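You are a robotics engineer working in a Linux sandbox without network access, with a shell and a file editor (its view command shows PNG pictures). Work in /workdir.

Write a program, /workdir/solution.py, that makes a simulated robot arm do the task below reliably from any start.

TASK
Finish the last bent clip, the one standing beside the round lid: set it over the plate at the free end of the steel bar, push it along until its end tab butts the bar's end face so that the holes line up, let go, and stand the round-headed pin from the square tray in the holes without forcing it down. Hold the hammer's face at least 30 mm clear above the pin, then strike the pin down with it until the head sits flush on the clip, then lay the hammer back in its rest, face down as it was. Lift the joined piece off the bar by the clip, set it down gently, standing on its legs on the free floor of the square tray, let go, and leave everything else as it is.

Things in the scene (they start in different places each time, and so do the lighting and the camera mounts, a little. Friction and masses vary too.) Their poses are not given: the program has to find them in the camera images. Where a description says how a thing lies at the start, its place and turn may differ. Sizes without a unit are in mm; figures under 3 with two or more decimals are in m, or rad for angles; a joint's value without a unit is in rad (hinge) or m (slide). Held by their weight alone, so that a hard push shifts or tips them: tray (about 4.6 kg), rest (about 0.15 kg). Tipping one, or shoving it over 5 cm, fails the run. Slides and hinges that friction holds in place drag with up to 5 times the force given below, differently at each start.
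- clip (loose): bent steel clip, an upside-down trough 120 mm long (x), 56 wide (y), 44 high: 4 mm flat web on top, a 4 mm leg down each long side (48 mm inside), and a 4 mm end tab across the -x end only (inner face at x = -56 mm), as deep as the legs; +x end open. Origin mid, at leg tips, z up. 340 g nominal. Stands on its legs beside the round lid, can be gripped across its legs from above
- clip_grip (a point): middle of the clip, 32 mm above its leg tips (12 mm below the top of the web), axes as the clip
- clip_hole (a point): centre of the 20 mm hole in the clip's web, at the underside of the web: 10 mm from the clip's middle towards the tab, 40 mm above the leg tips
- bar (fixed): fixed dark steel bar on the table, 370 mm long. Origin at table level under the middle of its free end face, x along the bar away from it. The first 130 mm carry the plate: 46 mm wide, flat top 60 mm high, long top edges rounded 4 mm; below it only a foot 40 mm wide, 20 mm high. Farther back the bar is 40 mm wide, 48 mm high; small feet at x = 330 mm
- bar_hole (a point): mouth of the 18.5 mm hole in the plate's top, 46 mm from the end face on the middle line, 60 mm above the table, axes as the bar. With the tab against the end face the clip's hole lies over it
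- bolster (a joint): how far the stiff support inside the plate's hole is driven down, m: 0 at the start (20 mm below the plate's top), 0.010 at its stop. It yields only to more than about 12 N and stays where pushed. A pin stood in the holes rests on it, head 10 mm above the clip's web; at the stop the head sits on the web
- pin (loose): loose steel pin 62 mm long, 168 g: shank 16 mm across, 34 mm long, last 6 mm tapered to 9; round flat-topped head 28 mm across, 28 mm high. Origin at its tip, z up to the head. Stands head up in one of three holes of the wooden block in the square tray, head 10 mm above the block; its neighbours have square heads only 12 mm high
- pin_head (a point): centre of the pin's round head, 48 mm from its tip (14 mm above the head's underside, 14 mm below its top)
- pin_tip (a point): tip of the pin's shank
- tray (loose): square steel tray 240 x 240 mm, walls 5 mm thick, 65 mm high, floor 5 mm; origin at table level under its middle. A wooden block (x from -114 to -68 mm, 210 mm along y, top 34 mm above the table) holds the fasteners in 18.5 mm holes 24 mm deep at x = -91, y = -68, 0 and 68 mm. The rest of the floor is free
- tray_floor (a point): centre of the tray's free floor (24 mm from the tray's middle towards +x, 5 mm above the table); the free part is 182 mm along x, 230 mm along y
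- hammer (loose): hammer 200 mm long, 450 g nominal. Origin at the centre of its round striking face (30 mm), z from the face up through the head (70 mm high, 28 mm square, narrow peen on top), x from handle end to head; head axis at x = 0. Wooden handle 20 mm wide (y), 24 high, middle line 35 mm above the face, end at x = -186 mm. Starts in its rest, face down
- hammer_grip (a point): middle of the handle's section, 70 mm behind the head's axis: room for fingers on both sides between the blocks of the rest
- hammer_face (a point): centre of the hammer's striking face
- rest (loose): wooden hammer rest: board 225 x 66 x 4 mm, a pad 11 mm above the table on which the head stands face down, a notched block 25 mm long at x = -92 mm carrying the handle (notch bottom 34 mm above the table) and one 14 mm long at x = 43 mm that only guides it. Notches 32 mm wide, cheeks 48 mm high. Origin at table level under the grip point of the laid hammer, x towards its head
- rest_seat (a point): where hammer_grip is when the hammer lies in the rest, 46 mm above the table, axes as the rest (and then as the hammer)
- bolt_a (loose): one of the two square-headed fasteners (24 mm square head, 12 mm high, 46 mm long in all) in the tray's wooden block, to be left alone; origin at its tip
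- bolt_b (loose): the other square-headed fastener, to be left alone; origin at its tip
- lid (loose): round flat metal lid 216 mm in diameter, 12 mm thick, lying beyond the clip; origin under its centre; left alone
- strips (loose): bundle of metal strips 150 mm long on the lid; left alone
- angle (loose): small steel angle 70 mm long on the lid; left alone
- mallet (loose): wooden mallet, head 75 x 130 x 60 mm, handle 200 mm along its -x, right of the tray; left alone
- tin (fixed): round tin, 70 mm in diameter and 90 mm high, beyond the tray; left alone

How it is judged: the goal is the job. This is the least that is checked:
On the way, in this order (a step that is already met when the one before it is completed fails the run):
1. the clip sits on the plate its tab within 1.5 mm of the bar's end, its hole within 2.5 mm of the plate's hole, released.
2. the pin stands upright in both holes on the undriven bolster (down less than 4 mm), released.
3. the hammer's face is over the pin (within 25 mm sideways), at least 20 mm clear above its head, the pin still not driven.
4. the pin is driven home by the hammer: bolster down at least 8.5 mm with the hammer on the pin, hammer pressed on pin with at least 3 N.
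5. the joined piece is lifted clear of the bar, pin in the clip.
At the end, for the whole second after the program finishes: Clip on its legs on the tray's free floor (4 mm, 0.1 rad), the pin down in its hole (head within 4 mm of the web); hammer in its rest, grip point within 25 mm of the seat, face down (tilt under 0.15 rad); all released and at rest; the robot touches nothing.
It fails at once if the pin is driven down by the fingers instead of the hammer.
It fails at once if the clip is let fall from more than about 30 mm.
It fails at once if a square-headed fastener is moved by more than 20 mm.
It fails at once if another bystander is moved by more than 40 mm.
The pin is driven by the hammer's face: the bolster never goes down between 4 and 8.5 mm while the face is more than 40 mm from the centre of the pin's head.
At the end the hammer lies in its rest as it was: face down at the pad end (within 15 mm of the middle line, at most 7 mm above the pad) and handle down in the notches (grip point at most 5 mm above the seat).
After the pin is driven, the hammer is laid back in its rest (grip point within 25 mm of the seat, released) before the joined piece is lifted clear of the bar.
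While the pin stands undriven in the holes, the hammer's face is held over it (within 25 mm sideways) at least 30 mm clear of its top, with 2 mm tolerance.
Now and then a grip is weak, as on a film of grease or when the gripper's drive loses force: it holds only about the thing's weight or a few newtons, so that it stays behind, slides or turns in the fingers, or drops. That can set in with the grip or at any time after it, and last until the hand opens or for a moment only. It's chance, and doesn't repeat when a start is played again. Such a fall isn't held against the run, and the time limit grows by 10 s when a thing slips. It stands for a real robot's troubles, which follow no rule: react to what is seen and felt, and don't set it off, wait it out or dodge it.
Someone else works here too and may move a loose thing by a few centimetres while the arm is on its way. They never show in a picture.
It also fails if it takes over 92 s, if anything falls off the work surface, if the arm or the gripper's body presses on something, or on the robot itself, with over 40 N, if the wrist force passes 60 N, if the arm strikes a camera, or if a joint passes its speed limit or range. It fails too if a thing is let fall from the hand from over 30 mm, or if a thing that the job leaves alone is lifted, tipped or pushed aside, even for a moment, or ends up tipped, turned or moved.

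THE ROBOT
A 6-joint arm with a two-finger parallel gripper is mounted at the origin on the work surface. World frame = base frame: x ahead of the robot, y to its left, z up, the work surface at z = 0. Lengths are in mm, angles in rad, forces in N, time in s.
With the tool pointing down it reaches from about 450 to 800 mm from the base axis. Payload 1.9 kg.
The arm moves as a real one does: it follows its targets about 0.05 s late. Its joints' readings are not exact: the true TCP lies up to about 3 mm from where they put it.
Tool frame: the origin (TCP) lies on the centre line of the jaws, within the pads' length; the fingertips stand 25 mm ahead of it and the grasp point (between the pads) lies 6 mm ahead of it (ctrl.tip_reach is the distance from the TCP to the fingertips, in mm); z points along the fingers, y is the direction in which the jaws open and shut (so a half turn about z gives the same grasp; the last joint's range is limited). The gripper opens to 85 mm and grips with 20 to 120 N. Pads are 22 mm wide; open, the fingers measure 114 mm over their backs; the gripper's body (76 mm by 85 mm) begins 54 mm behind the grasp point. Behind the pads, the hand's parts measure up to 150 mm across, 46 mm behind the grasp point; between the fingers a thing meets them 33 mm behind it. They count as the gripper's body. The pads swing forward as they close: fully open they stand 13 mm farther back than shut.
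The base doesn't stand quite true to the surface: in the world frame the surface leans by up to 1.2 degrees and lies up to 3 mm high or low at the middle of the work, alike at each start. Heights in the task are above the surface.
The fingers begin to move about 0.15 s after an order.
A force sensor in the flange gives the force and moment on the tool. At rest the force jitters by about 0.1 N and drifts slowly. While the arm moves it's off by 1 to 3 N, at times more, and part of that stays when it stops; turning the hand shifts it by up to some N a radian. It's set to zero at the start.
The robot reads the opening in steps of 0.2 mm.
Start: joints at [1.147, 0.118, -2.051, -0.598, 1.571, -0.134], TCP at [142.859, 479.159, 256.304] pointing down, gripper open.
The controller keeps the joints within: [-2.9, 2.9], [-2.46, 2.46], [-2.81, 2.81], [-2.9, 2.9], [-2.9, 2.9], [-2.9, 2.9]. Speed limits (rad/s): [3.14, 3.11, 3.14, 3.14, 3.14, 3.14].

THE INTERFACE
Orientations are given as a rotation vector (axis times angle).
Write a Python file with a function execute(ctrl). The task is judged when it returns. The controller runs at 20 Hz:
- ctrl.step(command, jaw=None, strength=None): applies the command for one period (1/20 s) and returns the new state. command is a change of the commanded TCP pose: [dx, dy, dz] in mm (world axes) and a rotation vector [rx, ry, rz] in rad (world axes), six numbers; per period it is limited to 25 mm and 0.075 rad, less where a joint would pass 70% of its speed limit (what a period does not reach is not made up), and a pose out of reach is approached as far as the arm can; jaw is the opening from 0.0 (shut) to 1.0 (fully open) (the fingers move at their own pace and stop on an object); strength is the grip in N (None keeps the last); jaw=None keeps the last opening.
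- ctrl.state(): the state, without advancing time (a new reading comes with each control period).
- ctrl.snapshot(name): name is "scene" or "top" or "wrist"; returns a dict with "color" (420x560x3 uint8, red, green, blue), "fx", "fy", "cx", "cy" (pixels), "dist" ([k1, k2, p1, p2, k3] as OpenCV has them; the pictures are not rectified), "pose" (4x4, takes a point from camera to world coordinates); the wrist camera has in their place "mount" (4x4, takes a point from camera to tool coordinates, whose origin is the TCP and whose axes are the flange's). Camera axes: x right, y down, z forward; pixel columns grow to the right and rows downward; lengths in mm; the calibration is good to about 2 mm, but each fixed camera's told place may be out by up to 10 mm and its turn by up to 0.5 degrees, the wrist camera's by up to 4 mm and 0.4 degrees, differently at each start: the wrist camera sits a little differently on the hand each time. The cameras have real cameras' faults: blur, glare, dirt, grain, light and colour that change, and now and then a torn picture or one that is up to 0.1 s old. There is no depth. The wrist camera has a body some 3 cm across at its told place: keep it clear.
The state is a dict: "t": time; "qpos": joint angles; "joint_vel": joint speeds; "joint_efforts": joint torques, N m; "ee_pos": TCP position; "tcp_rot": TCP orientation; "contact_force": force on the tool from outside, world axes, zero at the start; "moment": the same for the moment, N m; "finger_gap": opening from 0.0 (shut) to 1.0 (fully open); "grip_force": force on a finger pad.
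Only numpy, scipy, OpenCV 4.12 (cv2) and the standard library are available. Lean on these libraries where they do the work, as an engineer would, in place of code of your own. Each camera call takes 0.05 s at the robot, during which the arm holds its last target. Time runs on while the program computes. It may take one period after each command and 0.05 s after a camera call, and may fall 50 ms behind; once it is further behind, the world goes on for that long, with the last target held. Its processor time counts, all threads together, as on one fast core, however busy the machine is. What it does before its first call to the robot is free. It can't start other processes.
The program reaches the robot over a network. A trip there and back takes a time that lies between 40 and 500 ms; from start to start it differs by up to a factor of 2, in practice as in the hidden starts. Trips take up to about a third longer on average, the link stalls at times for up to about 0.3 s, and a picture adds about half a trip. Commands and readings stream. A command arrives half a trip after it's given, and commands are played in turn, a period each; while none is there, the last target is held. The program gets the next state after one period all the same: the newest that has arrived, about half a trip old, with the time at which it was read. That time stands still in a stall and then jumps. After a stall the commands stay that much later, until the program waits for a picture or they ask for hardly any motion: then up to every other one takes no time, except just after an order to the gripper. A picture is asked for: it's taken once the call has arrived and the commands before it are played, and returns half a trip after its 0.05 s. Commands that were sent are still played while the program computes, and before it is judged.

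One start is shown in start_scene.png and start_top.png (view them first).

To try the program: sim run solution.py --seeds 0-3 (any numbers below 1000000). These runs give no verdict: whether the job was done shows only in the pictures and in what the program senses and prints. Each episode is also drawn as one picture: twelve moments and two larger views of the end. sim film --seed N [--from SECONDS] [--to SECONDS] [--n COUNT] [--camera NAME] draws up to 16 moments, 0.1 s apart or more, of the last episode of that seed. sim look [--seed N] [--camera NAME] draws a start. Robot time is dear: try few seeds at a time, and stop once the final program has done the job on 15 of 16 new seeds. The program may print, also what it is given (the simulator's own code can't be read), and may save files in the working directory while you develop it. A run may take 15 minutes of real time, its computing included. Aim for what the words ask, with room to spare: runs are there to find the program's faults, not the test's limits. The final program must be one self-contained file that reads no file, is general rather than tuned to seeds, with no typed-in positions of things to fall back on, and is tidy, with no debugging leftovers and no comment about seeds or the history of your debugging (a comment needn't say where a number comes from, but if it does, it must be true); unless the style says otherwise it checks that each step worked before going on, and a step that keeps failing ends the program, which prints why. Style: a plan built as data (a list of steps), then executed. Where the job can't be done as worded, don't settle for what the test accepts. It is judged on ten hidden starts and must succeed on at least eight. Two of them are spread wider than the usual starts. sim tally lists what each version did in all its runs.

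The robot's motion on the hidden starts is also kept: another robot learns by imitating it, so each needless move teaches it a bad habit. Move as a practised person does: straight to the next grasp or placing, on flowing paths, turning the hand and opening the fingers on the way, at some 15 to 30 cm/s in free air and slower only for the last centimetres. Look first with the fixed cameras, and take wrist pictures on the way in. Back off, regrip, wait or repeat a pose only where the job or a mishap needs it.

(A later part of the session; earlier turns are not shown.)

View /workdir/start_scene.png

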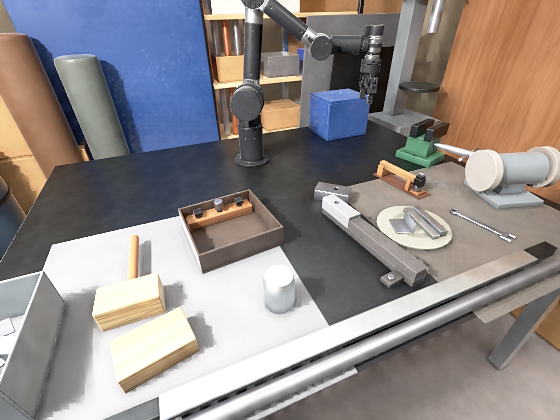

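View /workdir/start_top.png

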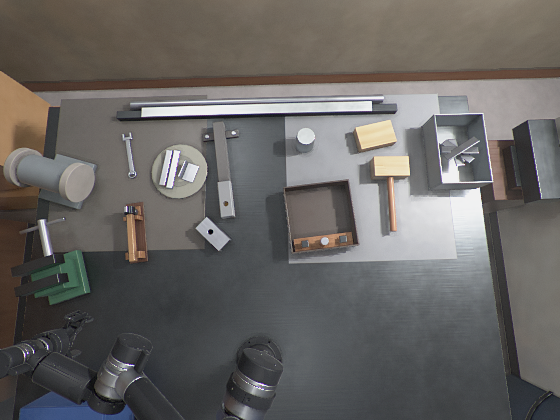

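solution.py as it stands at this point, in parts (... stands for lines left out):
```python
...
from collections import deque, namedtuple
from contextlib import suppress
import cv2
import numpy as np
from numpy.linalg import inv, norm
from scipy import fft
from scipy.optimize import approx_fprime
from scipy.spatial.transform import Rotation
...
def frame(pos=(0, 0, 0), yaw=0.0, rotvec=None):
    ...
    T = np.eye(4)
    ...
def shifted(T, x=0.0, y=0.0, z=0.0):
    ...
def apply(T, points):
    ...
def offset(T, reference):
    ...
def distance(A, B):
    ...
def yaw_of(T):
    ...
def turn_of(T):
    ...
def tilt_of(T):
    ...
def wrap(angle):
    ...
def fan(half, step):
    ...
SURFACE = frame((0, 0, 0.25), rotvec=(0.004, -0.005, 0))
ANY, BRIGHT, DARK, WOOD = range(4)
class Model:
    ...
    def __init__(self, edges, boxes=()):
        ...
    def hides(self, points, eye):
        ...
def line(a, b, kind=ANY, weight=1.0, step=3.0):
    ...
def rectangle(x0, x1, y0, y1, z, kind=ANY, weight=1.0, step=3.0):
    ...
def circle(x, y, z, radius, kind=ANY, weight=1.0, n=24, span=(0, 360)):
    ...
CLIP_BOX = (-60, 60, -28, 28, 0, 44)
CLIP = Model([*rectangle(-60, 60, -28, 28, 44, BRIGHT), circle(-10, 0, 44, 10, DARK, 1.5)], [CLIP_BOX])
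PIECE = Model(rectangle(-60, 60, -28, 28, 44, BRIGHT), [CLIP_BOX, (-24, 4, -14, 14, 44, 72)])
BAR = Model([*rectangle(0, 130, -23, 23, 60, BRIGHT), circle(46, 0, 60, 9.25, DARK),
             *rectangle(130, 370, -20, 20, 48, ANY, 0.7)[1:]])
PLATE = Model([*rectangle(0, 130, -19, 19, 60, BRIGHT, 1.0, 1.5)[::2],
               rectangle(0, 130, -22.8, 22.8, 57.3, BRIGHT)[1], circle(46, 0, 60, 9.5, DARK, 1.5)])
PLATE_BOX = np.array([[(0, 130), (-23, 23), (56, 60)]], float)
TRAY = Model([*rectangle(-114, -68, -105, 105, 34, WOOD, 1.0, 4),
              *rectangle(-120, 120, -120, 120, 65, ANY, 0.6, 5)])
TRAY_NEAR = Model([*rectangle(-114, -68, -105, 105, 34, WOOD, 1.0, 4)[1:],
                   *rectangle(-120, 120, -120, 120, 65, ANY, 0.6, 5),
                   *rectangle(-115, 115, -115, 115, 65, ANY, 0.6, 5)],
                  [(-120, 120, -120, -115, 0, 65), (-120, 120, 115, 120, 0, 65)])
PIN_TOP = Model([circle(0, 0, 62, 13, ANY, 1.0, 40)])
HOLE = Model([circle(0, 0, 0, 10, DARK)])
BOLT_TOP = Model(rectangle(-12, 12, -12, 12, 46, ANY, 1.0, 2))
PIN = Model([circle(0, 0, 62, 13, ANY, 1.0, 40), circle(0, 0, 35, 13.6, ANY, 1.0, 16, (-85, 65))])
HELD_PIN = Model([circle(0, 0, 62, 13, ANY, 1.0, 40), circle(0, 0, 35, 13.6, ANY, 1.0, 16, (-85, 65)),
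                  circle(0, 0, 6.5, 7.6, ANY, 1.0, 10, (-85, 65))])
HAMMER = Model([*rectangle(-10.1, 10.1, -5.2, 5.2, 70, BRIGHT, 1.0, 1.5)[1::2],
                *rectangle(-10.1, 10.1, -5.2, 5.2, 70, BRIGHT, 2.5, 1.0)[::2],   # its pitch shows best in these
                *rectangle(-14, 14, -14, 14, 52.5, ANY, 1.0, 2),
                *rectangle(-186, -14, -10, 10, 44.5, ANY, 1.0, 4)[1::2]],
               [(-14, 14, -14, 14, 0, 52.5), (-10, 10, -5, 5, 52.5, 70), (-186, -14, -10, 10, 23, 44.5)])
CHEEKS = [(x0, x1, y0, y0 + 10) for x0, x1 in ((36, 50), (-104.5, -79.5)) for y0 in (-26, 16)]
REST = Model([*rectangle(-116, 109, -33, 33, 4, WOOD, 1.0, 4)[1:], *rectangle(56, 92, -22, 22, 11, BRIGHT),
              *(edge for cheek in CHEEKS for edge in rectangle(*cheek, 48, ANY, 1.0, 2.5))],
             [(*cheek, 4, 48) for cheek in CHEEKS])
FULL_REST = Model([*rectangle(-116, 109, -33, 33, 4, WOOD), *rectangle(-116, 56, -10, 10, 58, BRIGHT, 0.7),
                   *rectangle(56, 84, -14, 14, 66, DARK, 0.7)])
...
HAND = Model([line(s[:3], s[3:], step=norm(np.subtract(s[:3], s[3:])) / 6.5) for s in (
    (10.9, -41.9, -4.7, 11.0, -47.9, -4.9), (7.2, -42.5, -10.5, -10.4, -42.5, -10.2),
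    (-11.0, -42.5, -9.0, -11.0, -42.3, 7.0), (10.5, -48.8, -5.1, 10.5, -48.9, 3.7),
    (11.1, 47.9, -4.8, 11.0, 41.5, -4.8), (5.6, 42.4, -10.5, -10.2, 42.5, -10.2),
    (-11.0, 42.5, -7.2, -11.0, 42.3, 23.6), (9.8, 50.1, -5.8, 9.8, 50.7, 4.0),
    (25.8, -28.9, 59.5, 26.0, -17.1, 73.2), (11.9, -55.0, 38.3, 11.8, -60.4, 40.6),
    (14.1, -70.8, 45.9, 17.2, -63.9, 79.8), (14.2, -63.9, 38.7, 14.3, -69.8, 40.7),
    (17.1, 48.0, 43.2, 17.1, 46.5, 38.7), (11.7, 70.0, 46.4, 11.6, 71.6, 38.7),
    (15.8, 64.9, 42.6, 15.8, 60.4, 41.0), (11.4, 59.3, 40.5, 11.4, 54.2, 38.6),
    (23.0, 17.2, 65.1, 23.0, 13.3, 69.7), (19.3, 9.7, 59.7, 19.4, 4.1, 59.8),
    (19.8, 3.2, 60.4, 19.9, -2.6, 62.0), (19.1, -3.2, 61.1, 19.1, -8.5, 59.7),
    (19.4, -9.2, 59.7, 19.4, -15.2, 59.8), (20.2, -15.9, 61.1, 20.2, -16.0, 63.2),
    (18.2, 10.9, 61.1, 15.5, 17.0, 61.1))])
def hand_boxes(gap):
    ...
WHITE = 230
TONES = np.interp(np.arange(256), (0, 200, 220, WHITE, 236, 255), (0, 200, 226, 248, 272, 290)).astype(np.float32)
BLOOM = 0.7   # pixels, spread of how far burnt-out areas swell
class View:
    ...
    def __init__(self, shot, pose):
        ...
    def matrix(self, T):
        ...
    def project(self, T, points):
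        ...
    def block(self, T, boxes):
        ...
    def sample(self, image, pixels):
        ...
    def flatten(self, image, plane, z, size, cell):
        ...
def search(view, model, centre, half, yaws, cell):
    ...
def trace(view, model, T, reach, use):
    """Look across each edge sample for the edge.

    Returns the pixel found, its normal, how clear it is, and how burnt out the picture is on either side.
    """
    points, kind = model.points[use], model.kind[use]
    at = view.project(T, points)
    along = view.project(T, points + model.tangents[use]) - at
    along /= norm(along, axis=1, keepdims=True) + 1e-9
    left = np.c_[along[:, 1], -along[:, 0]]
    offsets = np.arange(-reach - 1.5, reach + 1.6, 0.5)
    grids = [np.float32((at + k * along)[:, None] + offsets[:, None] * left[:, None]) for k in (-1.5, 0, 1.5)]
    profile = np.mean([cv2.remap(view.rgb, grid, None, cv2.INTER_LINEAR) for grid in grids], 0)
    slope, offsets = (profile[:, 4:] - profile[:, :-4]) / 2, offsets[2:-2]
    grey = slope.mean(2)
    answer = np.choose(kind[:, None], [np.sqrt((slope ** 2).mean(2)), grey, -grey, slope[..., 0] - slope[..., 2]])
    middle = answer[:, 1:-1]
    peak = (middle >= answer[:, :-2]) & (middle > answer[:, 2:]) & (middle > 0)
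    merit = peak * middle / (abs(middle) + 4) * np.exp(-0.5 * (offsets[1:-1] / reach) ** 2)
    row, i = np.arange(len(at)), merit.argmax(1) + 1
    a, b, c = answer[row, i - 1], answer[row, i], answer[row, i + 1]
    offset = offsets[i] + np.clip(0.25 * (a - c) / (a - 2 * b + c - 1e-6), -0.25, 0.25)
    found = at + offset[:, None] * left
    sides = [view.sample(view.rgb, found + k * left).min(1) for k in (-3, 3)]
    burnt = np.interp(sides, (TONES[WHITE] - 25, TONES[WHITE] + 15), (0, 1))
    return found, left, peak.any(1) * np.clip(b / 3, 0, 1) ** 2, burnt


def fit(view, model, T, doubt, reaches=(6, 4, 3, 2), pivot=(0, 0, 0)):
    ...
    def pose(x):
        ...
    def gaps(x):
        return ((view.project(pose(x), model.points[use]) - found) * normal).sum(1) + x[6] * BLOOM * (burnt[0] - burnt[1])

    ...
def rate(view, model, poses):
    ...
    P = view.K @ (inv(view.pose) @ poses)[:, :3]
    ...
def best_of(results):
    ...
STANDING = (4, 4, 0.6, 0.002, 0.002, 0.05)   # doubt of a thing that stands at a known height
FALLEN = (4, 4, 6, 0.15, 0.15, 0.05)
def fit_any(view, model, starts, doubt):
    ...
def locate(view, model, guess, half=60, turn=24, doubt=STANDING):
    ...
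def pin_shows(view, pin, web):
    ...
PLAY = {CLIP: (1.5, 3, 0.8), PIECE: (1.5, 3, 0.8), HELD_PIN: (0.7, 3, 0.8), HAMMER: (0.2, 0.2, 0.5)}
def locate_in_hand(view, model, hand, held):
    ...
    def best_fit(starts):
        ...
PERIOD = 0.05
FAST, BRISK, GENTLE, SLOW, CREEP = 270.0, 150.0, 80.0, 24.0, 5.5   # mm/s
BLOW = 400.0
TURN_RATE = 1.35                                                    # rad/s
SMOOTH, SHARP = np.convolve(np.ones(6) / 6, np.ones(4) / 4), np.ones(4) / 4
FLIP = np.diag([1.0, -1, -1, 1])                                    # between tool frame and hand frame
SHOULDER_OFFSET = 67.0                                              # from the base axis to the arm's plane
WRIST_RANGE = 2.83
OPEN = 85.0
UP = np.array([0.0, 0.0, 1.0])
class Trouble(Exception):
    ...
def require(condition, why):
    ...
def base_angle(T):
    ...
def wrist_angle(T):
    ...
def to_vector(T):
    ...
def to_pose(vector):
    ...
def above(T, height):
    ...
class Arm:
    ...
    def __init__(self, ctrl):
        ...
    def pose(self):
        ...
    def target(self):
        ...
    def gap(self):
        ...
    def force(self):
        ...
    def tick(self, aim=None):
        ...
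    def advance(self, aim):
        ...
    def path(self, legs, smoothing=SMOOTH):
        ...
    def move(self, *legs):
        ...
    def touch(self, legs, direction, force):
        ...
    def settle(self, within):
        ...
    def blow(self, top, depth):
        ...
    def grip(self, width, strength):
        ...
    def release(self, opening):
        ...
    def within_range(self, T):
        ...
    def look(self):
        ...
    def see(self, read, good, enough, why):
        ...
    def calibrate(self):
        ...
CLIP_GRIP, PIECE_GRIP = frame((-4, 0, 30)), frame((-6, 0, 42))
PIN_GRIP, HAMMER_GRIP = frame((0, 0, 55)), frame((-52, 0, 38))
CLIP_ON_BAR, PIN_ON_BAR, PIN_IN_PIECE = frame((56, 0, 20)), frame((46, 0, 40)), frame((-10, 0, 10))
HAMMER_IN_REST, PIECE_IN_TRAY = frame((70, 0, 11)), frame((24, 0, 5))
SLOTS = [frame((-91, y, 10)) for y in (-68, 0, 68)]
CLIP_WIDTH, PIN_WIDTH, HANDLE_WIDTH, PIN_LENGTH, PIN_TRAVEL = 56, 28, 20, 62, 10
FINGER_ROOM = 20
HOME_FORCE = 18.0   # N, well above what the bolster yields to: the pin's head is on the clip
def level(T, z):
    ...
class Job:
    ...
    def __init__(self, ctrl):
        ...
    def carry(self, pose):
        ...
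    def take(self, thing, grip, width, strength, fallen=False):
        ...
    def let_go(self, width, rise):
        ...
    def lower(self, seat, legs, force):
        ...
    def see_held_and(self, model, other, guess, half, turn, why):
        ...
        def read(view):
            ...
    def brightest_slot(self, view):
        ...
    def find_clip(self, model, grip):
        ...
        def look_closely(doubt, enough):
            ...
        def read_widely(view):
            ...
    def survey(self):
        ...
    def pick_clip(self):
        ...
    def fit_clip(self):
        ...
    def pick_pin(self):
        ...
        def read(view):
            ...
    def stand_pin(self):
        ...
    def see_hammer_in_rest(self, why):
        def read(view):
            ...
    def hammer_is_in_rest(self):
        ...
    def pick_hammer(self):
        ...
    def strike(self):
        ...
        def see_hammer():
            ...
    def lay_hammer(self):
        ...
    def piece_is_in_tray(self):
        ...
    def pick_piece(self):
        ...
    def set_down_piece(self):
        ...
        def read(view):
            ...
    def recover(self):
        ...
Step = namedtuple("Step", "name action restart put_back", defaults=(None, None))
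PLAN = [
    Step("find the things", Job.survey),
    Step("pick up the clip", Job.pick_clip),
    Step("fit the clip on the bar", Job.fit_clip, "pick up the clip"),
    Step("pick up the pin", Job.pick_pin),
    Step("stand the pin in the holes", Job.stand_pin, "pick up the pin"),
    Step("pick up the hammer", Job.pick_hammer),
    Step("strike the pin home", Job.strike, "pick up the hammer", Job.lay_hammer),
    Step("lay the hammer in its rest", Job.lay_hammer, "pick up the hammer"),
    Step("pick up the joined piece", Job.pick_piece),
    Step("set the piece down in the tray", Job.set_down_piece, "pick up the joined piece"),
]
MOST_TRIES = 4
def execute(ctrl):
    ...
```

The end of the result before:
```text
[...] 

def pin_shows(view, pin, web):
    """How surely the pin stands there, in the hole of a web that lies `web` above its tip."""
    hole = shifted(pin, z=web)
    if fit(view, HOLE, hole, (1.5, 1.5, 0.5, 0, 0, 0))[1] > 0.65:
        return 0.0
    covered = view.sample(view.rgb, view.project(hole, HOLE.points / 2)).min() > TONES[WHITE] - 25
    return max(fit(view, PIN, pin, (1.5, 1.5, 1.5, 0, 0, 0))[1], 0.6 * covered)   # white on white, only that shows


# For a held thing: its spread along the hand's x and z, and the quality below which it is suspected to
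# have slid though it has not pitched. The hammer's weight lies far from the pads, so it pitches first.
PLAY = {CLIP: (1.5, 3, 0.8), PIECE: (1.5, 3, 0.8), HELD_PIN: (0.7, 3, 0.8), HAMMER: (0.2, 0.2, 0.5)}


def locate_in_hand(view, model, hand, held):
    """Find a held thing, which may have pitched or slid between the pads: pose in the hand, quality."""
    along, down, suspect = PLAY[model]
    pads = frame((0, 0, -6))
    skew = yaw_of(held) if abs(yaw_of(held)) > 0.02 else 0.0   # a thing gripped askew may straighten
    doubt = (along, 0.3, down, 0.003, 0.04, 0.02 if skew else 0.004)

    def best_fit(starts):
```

```bash
cd /workdir && python3 - <<'EOF'
s=open('solution.py').read()
def rep(a,b):
    global s
    assert s.count(a)==1,(s.count(a),a)
    s=s.replace(a,b)
rep('''        return ((view.project(pose(x), model.points[use]) - found) * normal).sum(1) + x[6] * BLOOM * (burnt[0] - burnt[1])
''','''        swell = x[6] * BLOOM * (burnt[0] - burnt[1])
        return ((view.project(pose(x), model.points[use]) - found) * normal).sum(1) + swell
''')
rep("    offset = offsets[i] + np.clip","    across = offsets[i] + np.clip")
rep("at + offset[:, None] * left\n","at + across[:, None] * left\n")
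open('solution.py','w').write(s)
EOF
awk 'length>120' solution.py; grep -n -i -e seed -e print solution.py; sim run solution.py --seeds 300-303 | tee -a data/final.txt
```

```text
942:            print(f"{job.arm.state['t']:.1f} s, {step.name}: {trouble}")
944:                print(f"Giving up: could not {step.name} in {MOST_TRIES} tries.")
954:    print(f"Done after {job.arm.state['t']:.1f} s.")
seed 300: ran (48.93 s, 0.29 s of it while the program computed)
  peaks (forces smoothed over 0.04 s; joint_speed as a share of its limit): {'wrist_N': 25.76, 'joint_speed': 0.52}; upsets: ['clip was moved 15 mm at 2.2 s']
  printed:
    Done after 47.6 s.
seed 301: ran (50.32 s, 0.57 s of it while the program computed)
  peaks (forces smoothed over 0.04 s; joint_speed as a share of its limit): {'wrist_N': 32.73, 'joint_speed': 0.43}; upsets: ['clip was moved 23 mm at 1.3 s']
  printed:
    Done after 49.0 s.
seed 302: ran (51.64 s, 0.75 s of it while the program computed)
  peaks (forces smoothed over 0.04 s; joint_speed as a share of its limit): {'wrist_N': 18.4, 'joint_speed': 0.55}; upsets: ['clip was moved 35 mm at 2.1 s']
  printed:
    Done after 50.3 s.
seed 303: ran (48.5 s, 0.49 s of it while the program computed)
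  peaks (forces smoothed over 0.04 s; joint_speed as a share of its limit): {'wrist_N': 19.53, 'joint_speed': 0.49}
  printed:
    Done after 47.2 s.
seed 300 drawn, picture: /workdir/pics/film_137_300.png
seed 301 drawn, picture: /workdir/pics/film_137_301.png
seed 302 drawn, picture: /workdir/pics/film_137_302.png
seed 303 drawn, picture: /workdir/pics/film_137_303.png
4 run
```

```bash
cd /workdir && sim run solution.py --seeds 304-307 | tee -a data/final.txt | grep -v -e drawn -e printed:; cat > dev/ends.py <<'EOF'
import sys,glob,os,cv2,numpy as np
ims=[]
for s in sys.argv[1:]:
    im=cv2.imread(max(glob.glob(f'pics/film_*_{s}.png'),key=os.path.getmtime))[675:]
    im=np.hstack([im[30:380,100:500],cv2.resize(im[120:330,690:1030],None,fx=5/3,fy=5/3)]); cv2.putText(im,s,(5,20),0,.7,(0,255,255),2); ims.append(im)
cv2.imwrite('m.png',np.vstack([np.hstack(ims[i:i+2]) for i in range(0,len(ims),2)]))
EOF
python3 dev/ends.py 300 301 302 303 304 305 306 307
```

View /workdir/m.png

```text
seed 304: ran (50.57 s, 0.49 s of it while the program computed)
  peaks (forces smoothed over 0.04 s; joint_speed as a share of its limit): {'wrist_N': 31.3, 'joint_speed': 0.35}
    Done after 49.2 s.
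seed 305: ran (50.23 s, 0.43 s of it while the program computed)
  peaks (forces smoothed over 0.04 s; joint_speed as a share of its limit): {'wrist_N': 27.86, 'joint_speed': 0.44}; upsets: ['clip was moved 32 mm at 1.2 s']
    Done after 48.9 s.
seed 306: ran (46.51 s, 0.63 s of it while the program computed)
  peaks (forces smoothed over 0.04 s; joint_speed as a share of its limit): {'wrist_N': 20.56, 'joint_speed': 0.37}; upsets: ['clip was moved 31 mm at 1.5 s']
    Done after 45.2 s.
seed 307: ran (49.01 s, 0.69 s of it while the program computed)
  peaks (forces smoothed over 0.04 s; joint_speed as a share of its limit): {'wrist_N': 30.86, 'joint_speed': 0.51}
    Done after 47.7 s.
4 run
```

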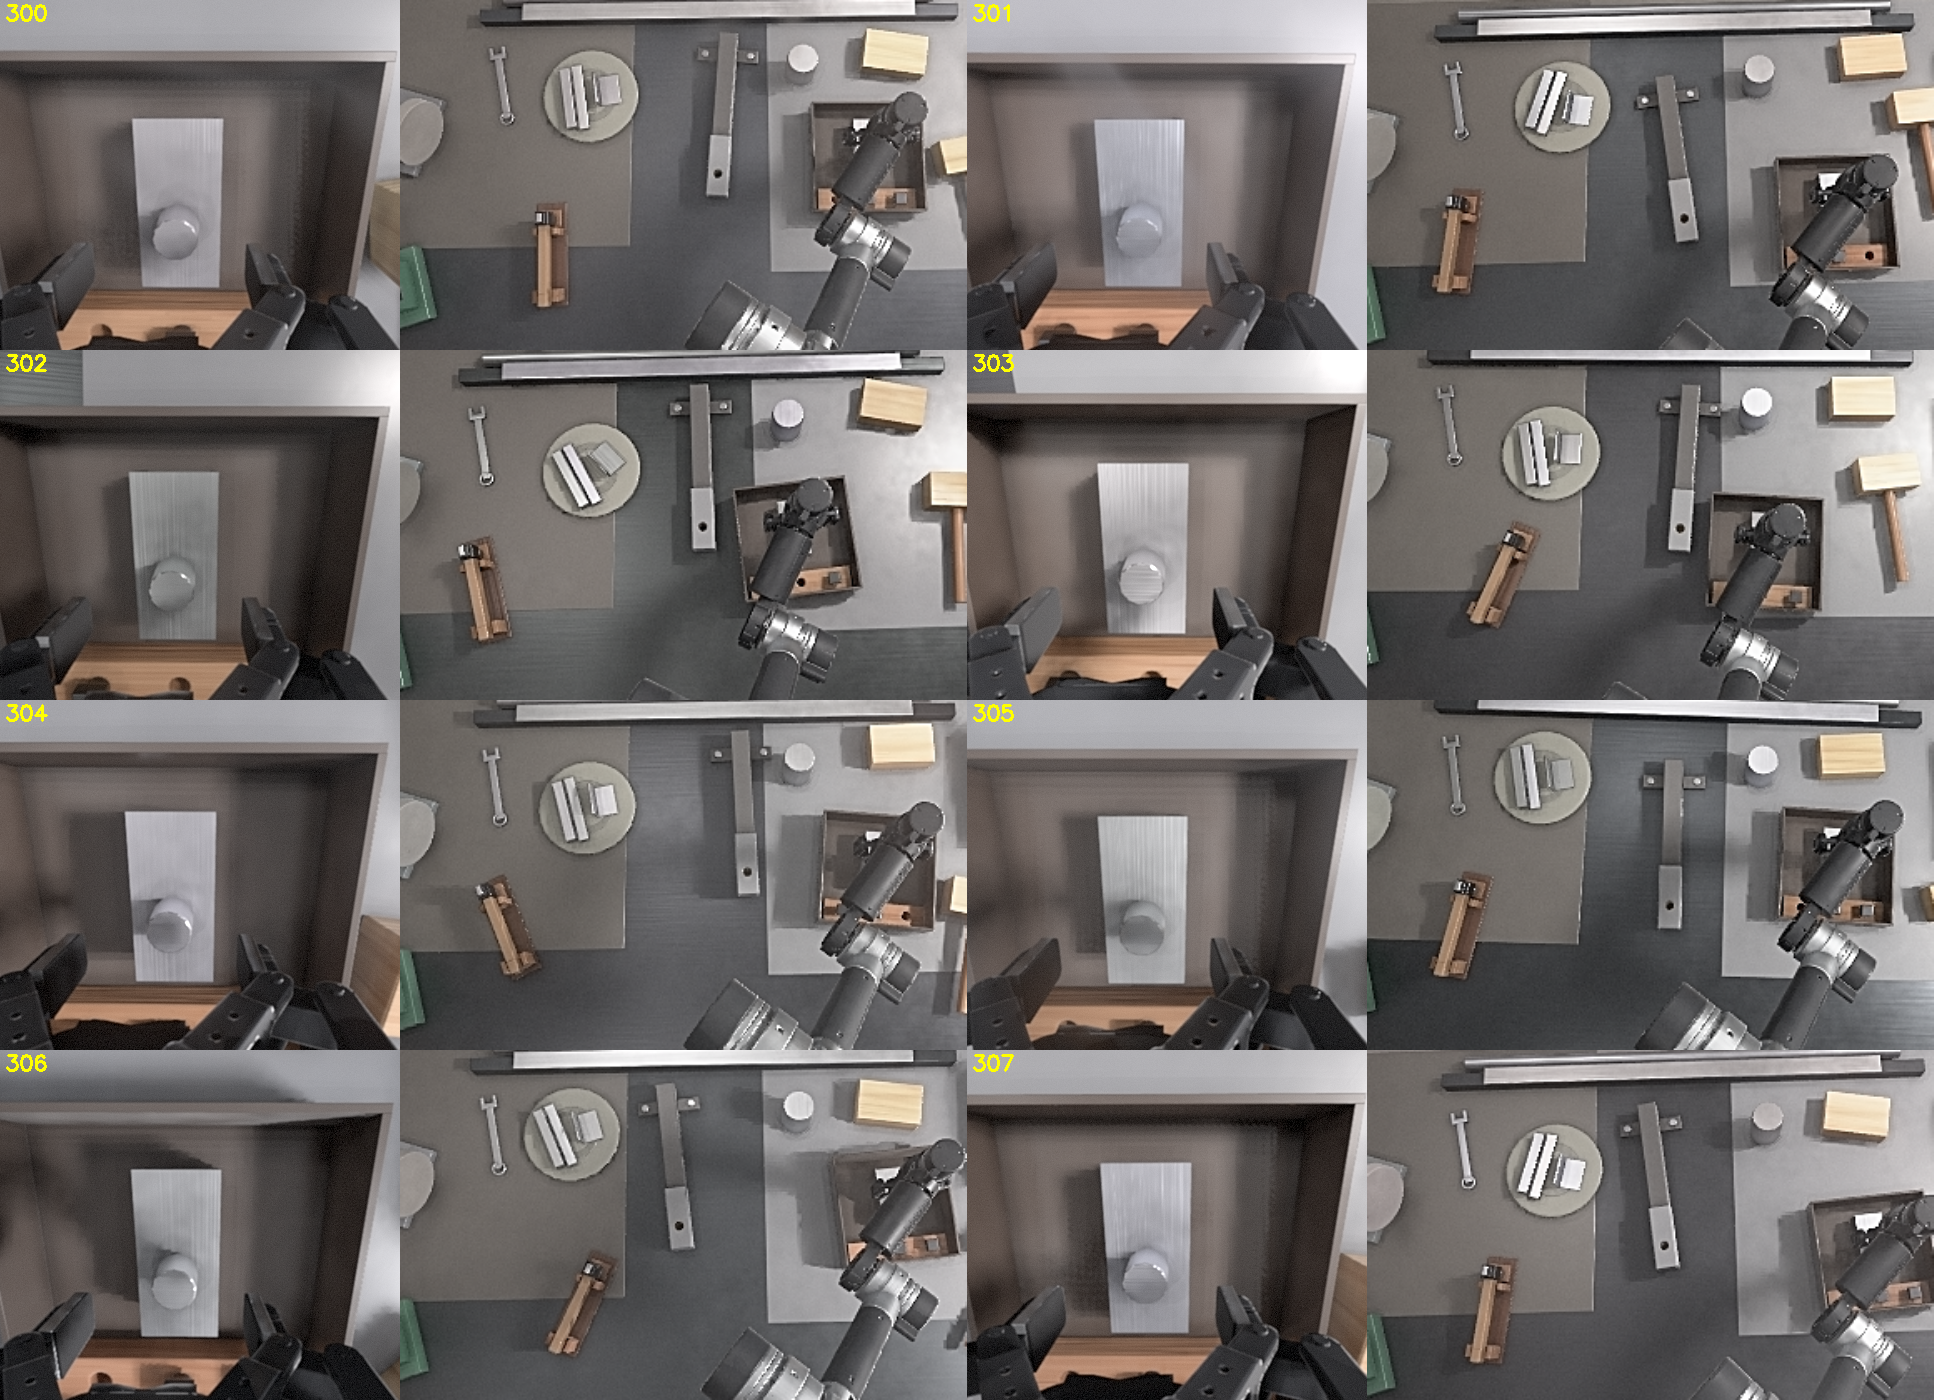

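```bash
cd /workdir && for r in 308-311 312-315; do sim run solution.py --seeds $r | tee -a data/final.txt | grep -v -e drawn -e printed:; done; python3 dev/ends.py 308 309 310 311 312 313 314 315; sim tally | tail -22
```

View /workdir/m.png

```text
seed 308: ran (46.32 s, 0.52 s of it while the program computed)
  peaks (forces smoothed over 0.04 s; joint_speed as a share of its limit): {'wrist_N': 26.7, 'joint_speed': 0.33}; upsets: ['clip was moved 21 mm at 1.4 s']
    Done after 45.0 s.
seed 309: ran (46.83 s, 0.38 s of it while the program computed)
  peaks (forces smoothed over 0.04 s; joint_speed as a share of its limit): {'wrist_N': 28.92, 'joint_speed': 0.35}
    Done after 45.5 s.
seed 310: ran (48.33 s, 0.54 s of it while the program computed)
  peaks (forces smoothed over 0.04 s; joint_speed as a share of its limit): {'wrist_N': 37.86, 'joint_speed': 0.58}
    Done after 47.0 s.
seed 311: ran (47.67 s, 0.47 s of it while the program computed)
  peaks (forces smoothed over 0.04 s; joint_speed as a share of its limit): {'wrist_N': 31.85, 'joint_speed': 0.35}
    Done after 46.4 s.
4 run
seed 312: ran (48.78 s, 0.51 s of it while the program computed)
  peaks (forces smoothed over 0.04 s; joint_speed as a share of its limit): {'wrist_N': 27.47, 'joint_speed': 0.5}; upsets: ['clip was moved 31 mm at 2.0 s']
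    Done after 47.5 s.
seed 313: ran (46.02 s, 0.57 s of it while the program computed)
  peaks (forces smoothed over 0.04 s; joint_speed as a share of its limit): {'wrist_N': 29.42, 'joint_speed': 0.36}; upsets: ['clip was moved 16 mm at 1.3 s']
    Done after 44.7 s.
seed 314: ran (45.04 s, 0.38 s of it while the program computed)
  peaks (forces smoothed over 0.04 s; joint_speed as a share of its limit): {'wrist_N': 33.81, 'joint_speed': 0.38}; upsets: ['clip was moved 18 mm at 1.5 s']
    Done after 43.7 s.
seed 315: ran (49.41 s, 0.35 s of it while the program computed)
  peaks (forces smoothed over 0.04 s; joint_speed as a share of its limit): {'wrist_N': 20.72, 'joint_speed': 0.62}
    Done after 48.1 s.
4 run
versions 1-12: 50 runs
version 13, dev/_s.py: 4 runs, on seeds 106-109; peak wrist force 30 N, highest fall 2 mm, largest shift of a thing to be left alone 0 mm
version 14, dev/_s.py: 4 runs, on seeds 110-113; peak wrist force 26 N, highest fall 2 mm, largest shift of a thing to be left alone 0 mm
version 15, dev/_s.py: 2 runs, on seeds 107,111; peak wrist force 43 N, highest fall 0 mm, largest shift of a thing to be left alone 0 mm
version 16, dev/_s.py: 4 runs, on seeds 114-117; peak wrist force 28 N, highest fall 1 mm, largest shift of a thing to be left alone 0 mm
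version 17, dev/_s.py: 1 runs, on seeds 118; peak wrist force 23 N, highest fall 5 mm, largest shift of a thing to be left alone 0 mm
version 18, dev/_s.py: 1 runs, on seeds 118; peak wrist force 26 N, highest fall 65 mm, largest shift of a thing to be left alone 0 mm
version 19, dev/_s.py: 1 runs, on seeds 119; peak wrist force 61 N, highest fall 64 mm, largest shift of a thing to be left alone 4 mm
version 20, dev/_s.py: 1 runs, on seeds 120; peak wrist force 19 N, highest fall 0 mm, largest shift of a thing to be left alone 0 mm
version 21, dev/_s.py: 60 runs, on seeds 200-259; peak wrist force 0 N, highest fall 0 mm, largest shift of a thing to be left alone 0 mm
version 22, dev/_s.py: 1 runs, on seeds 120; peak wrist force 19 N, highest fall 62 mm, largest shift of a thing to be left alone 0 mm
version 23, dev/_s.py: 4 runs, on seeds 209,211,214,224; peak wrist force 35 N, highest fall 4 mm, largest shift of a thing to be left alone 0 mm
version 24, solution.py as it stands: 16 runs, on seeds 300-315; peak wrist force 38 N, highest fall 2 mm, largest shift of a thing to be left alone 0 mm
```

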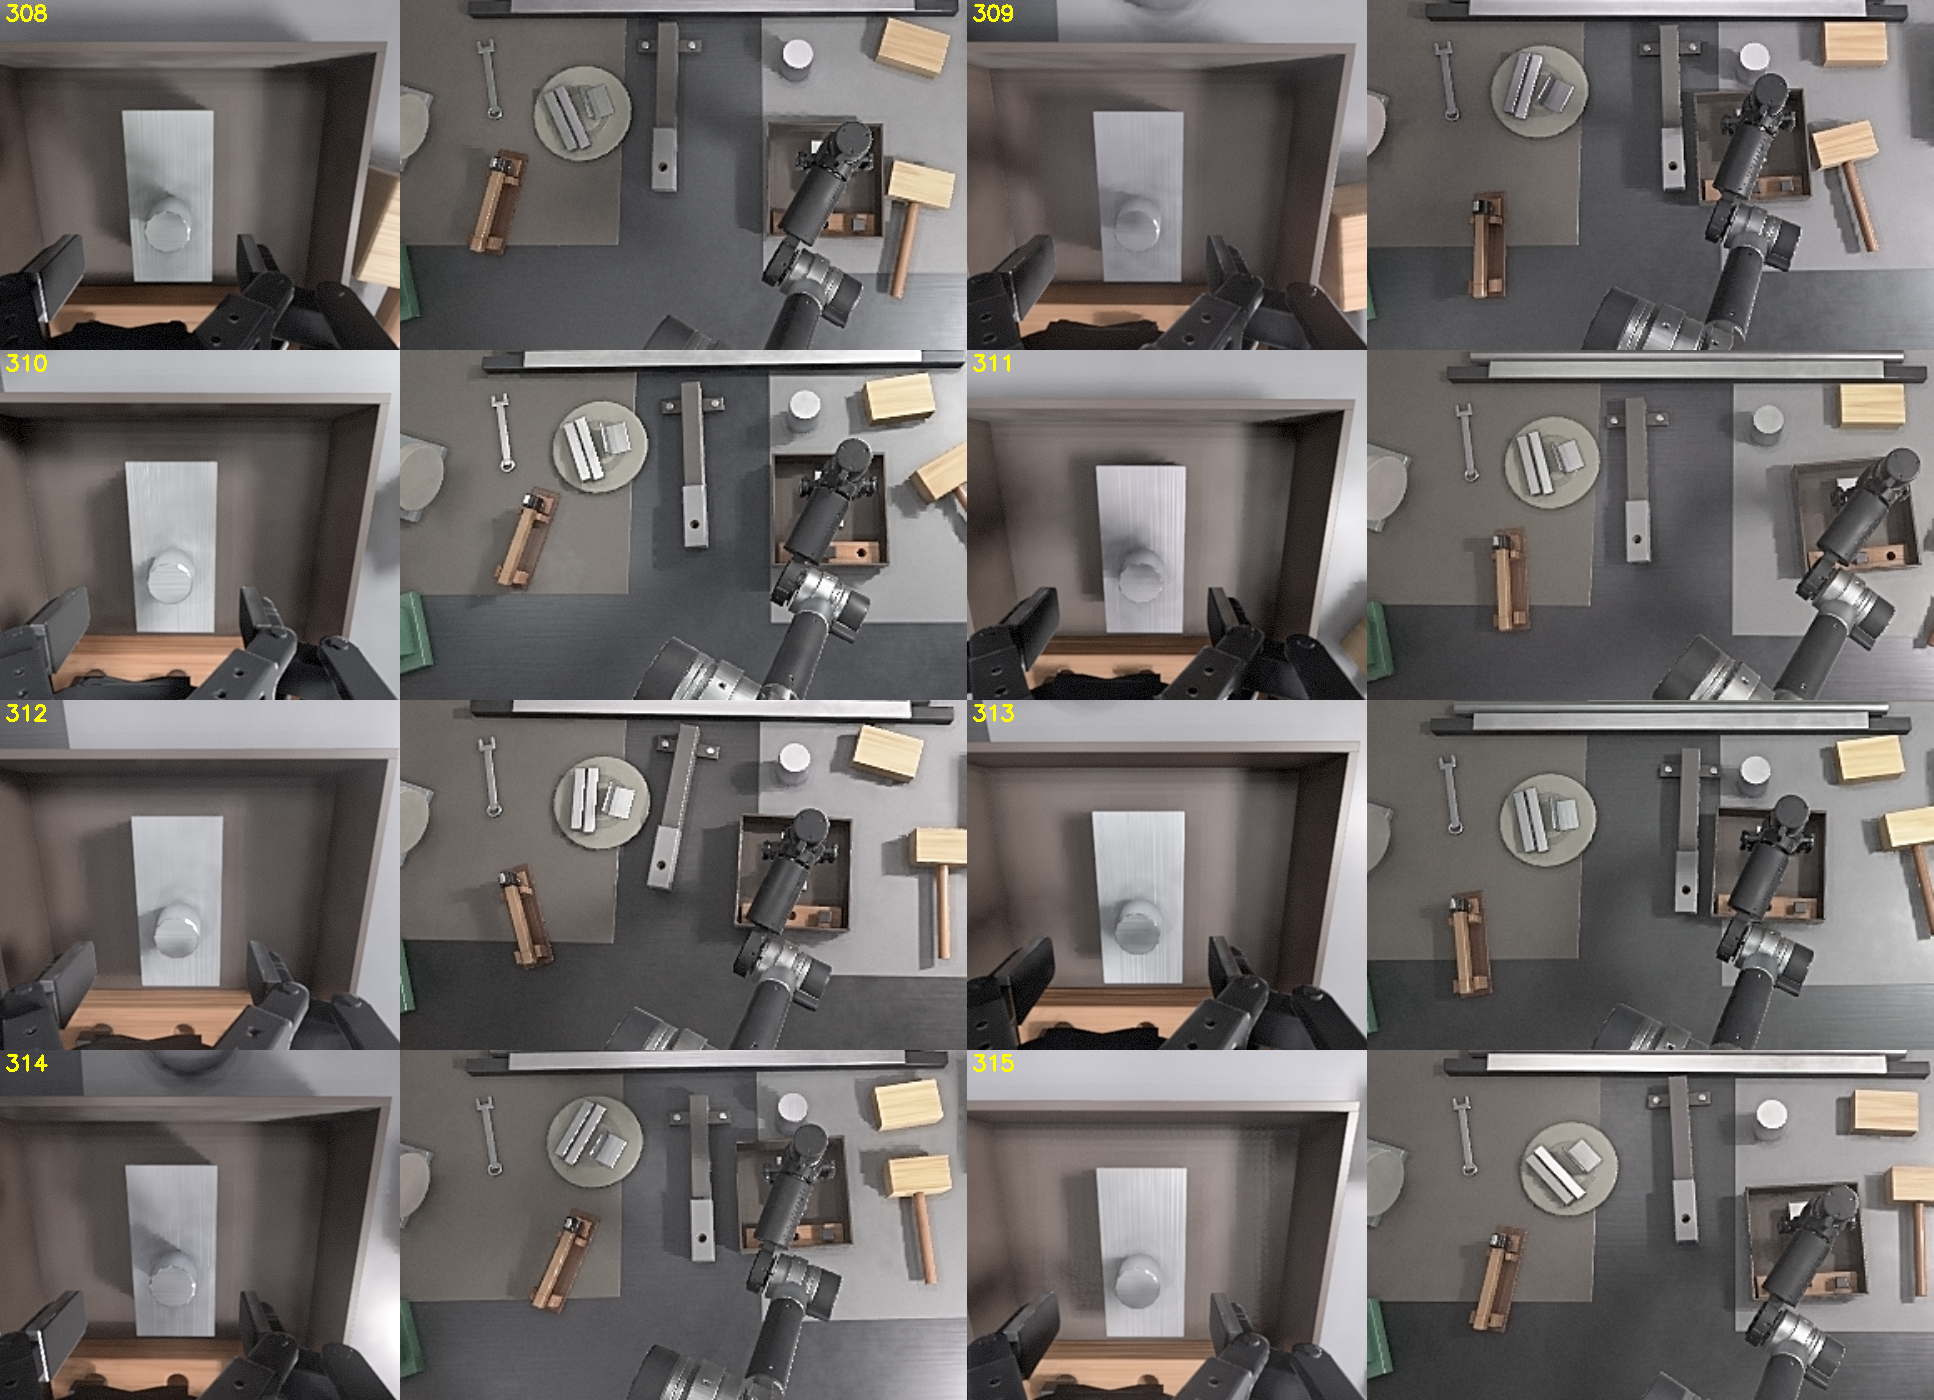

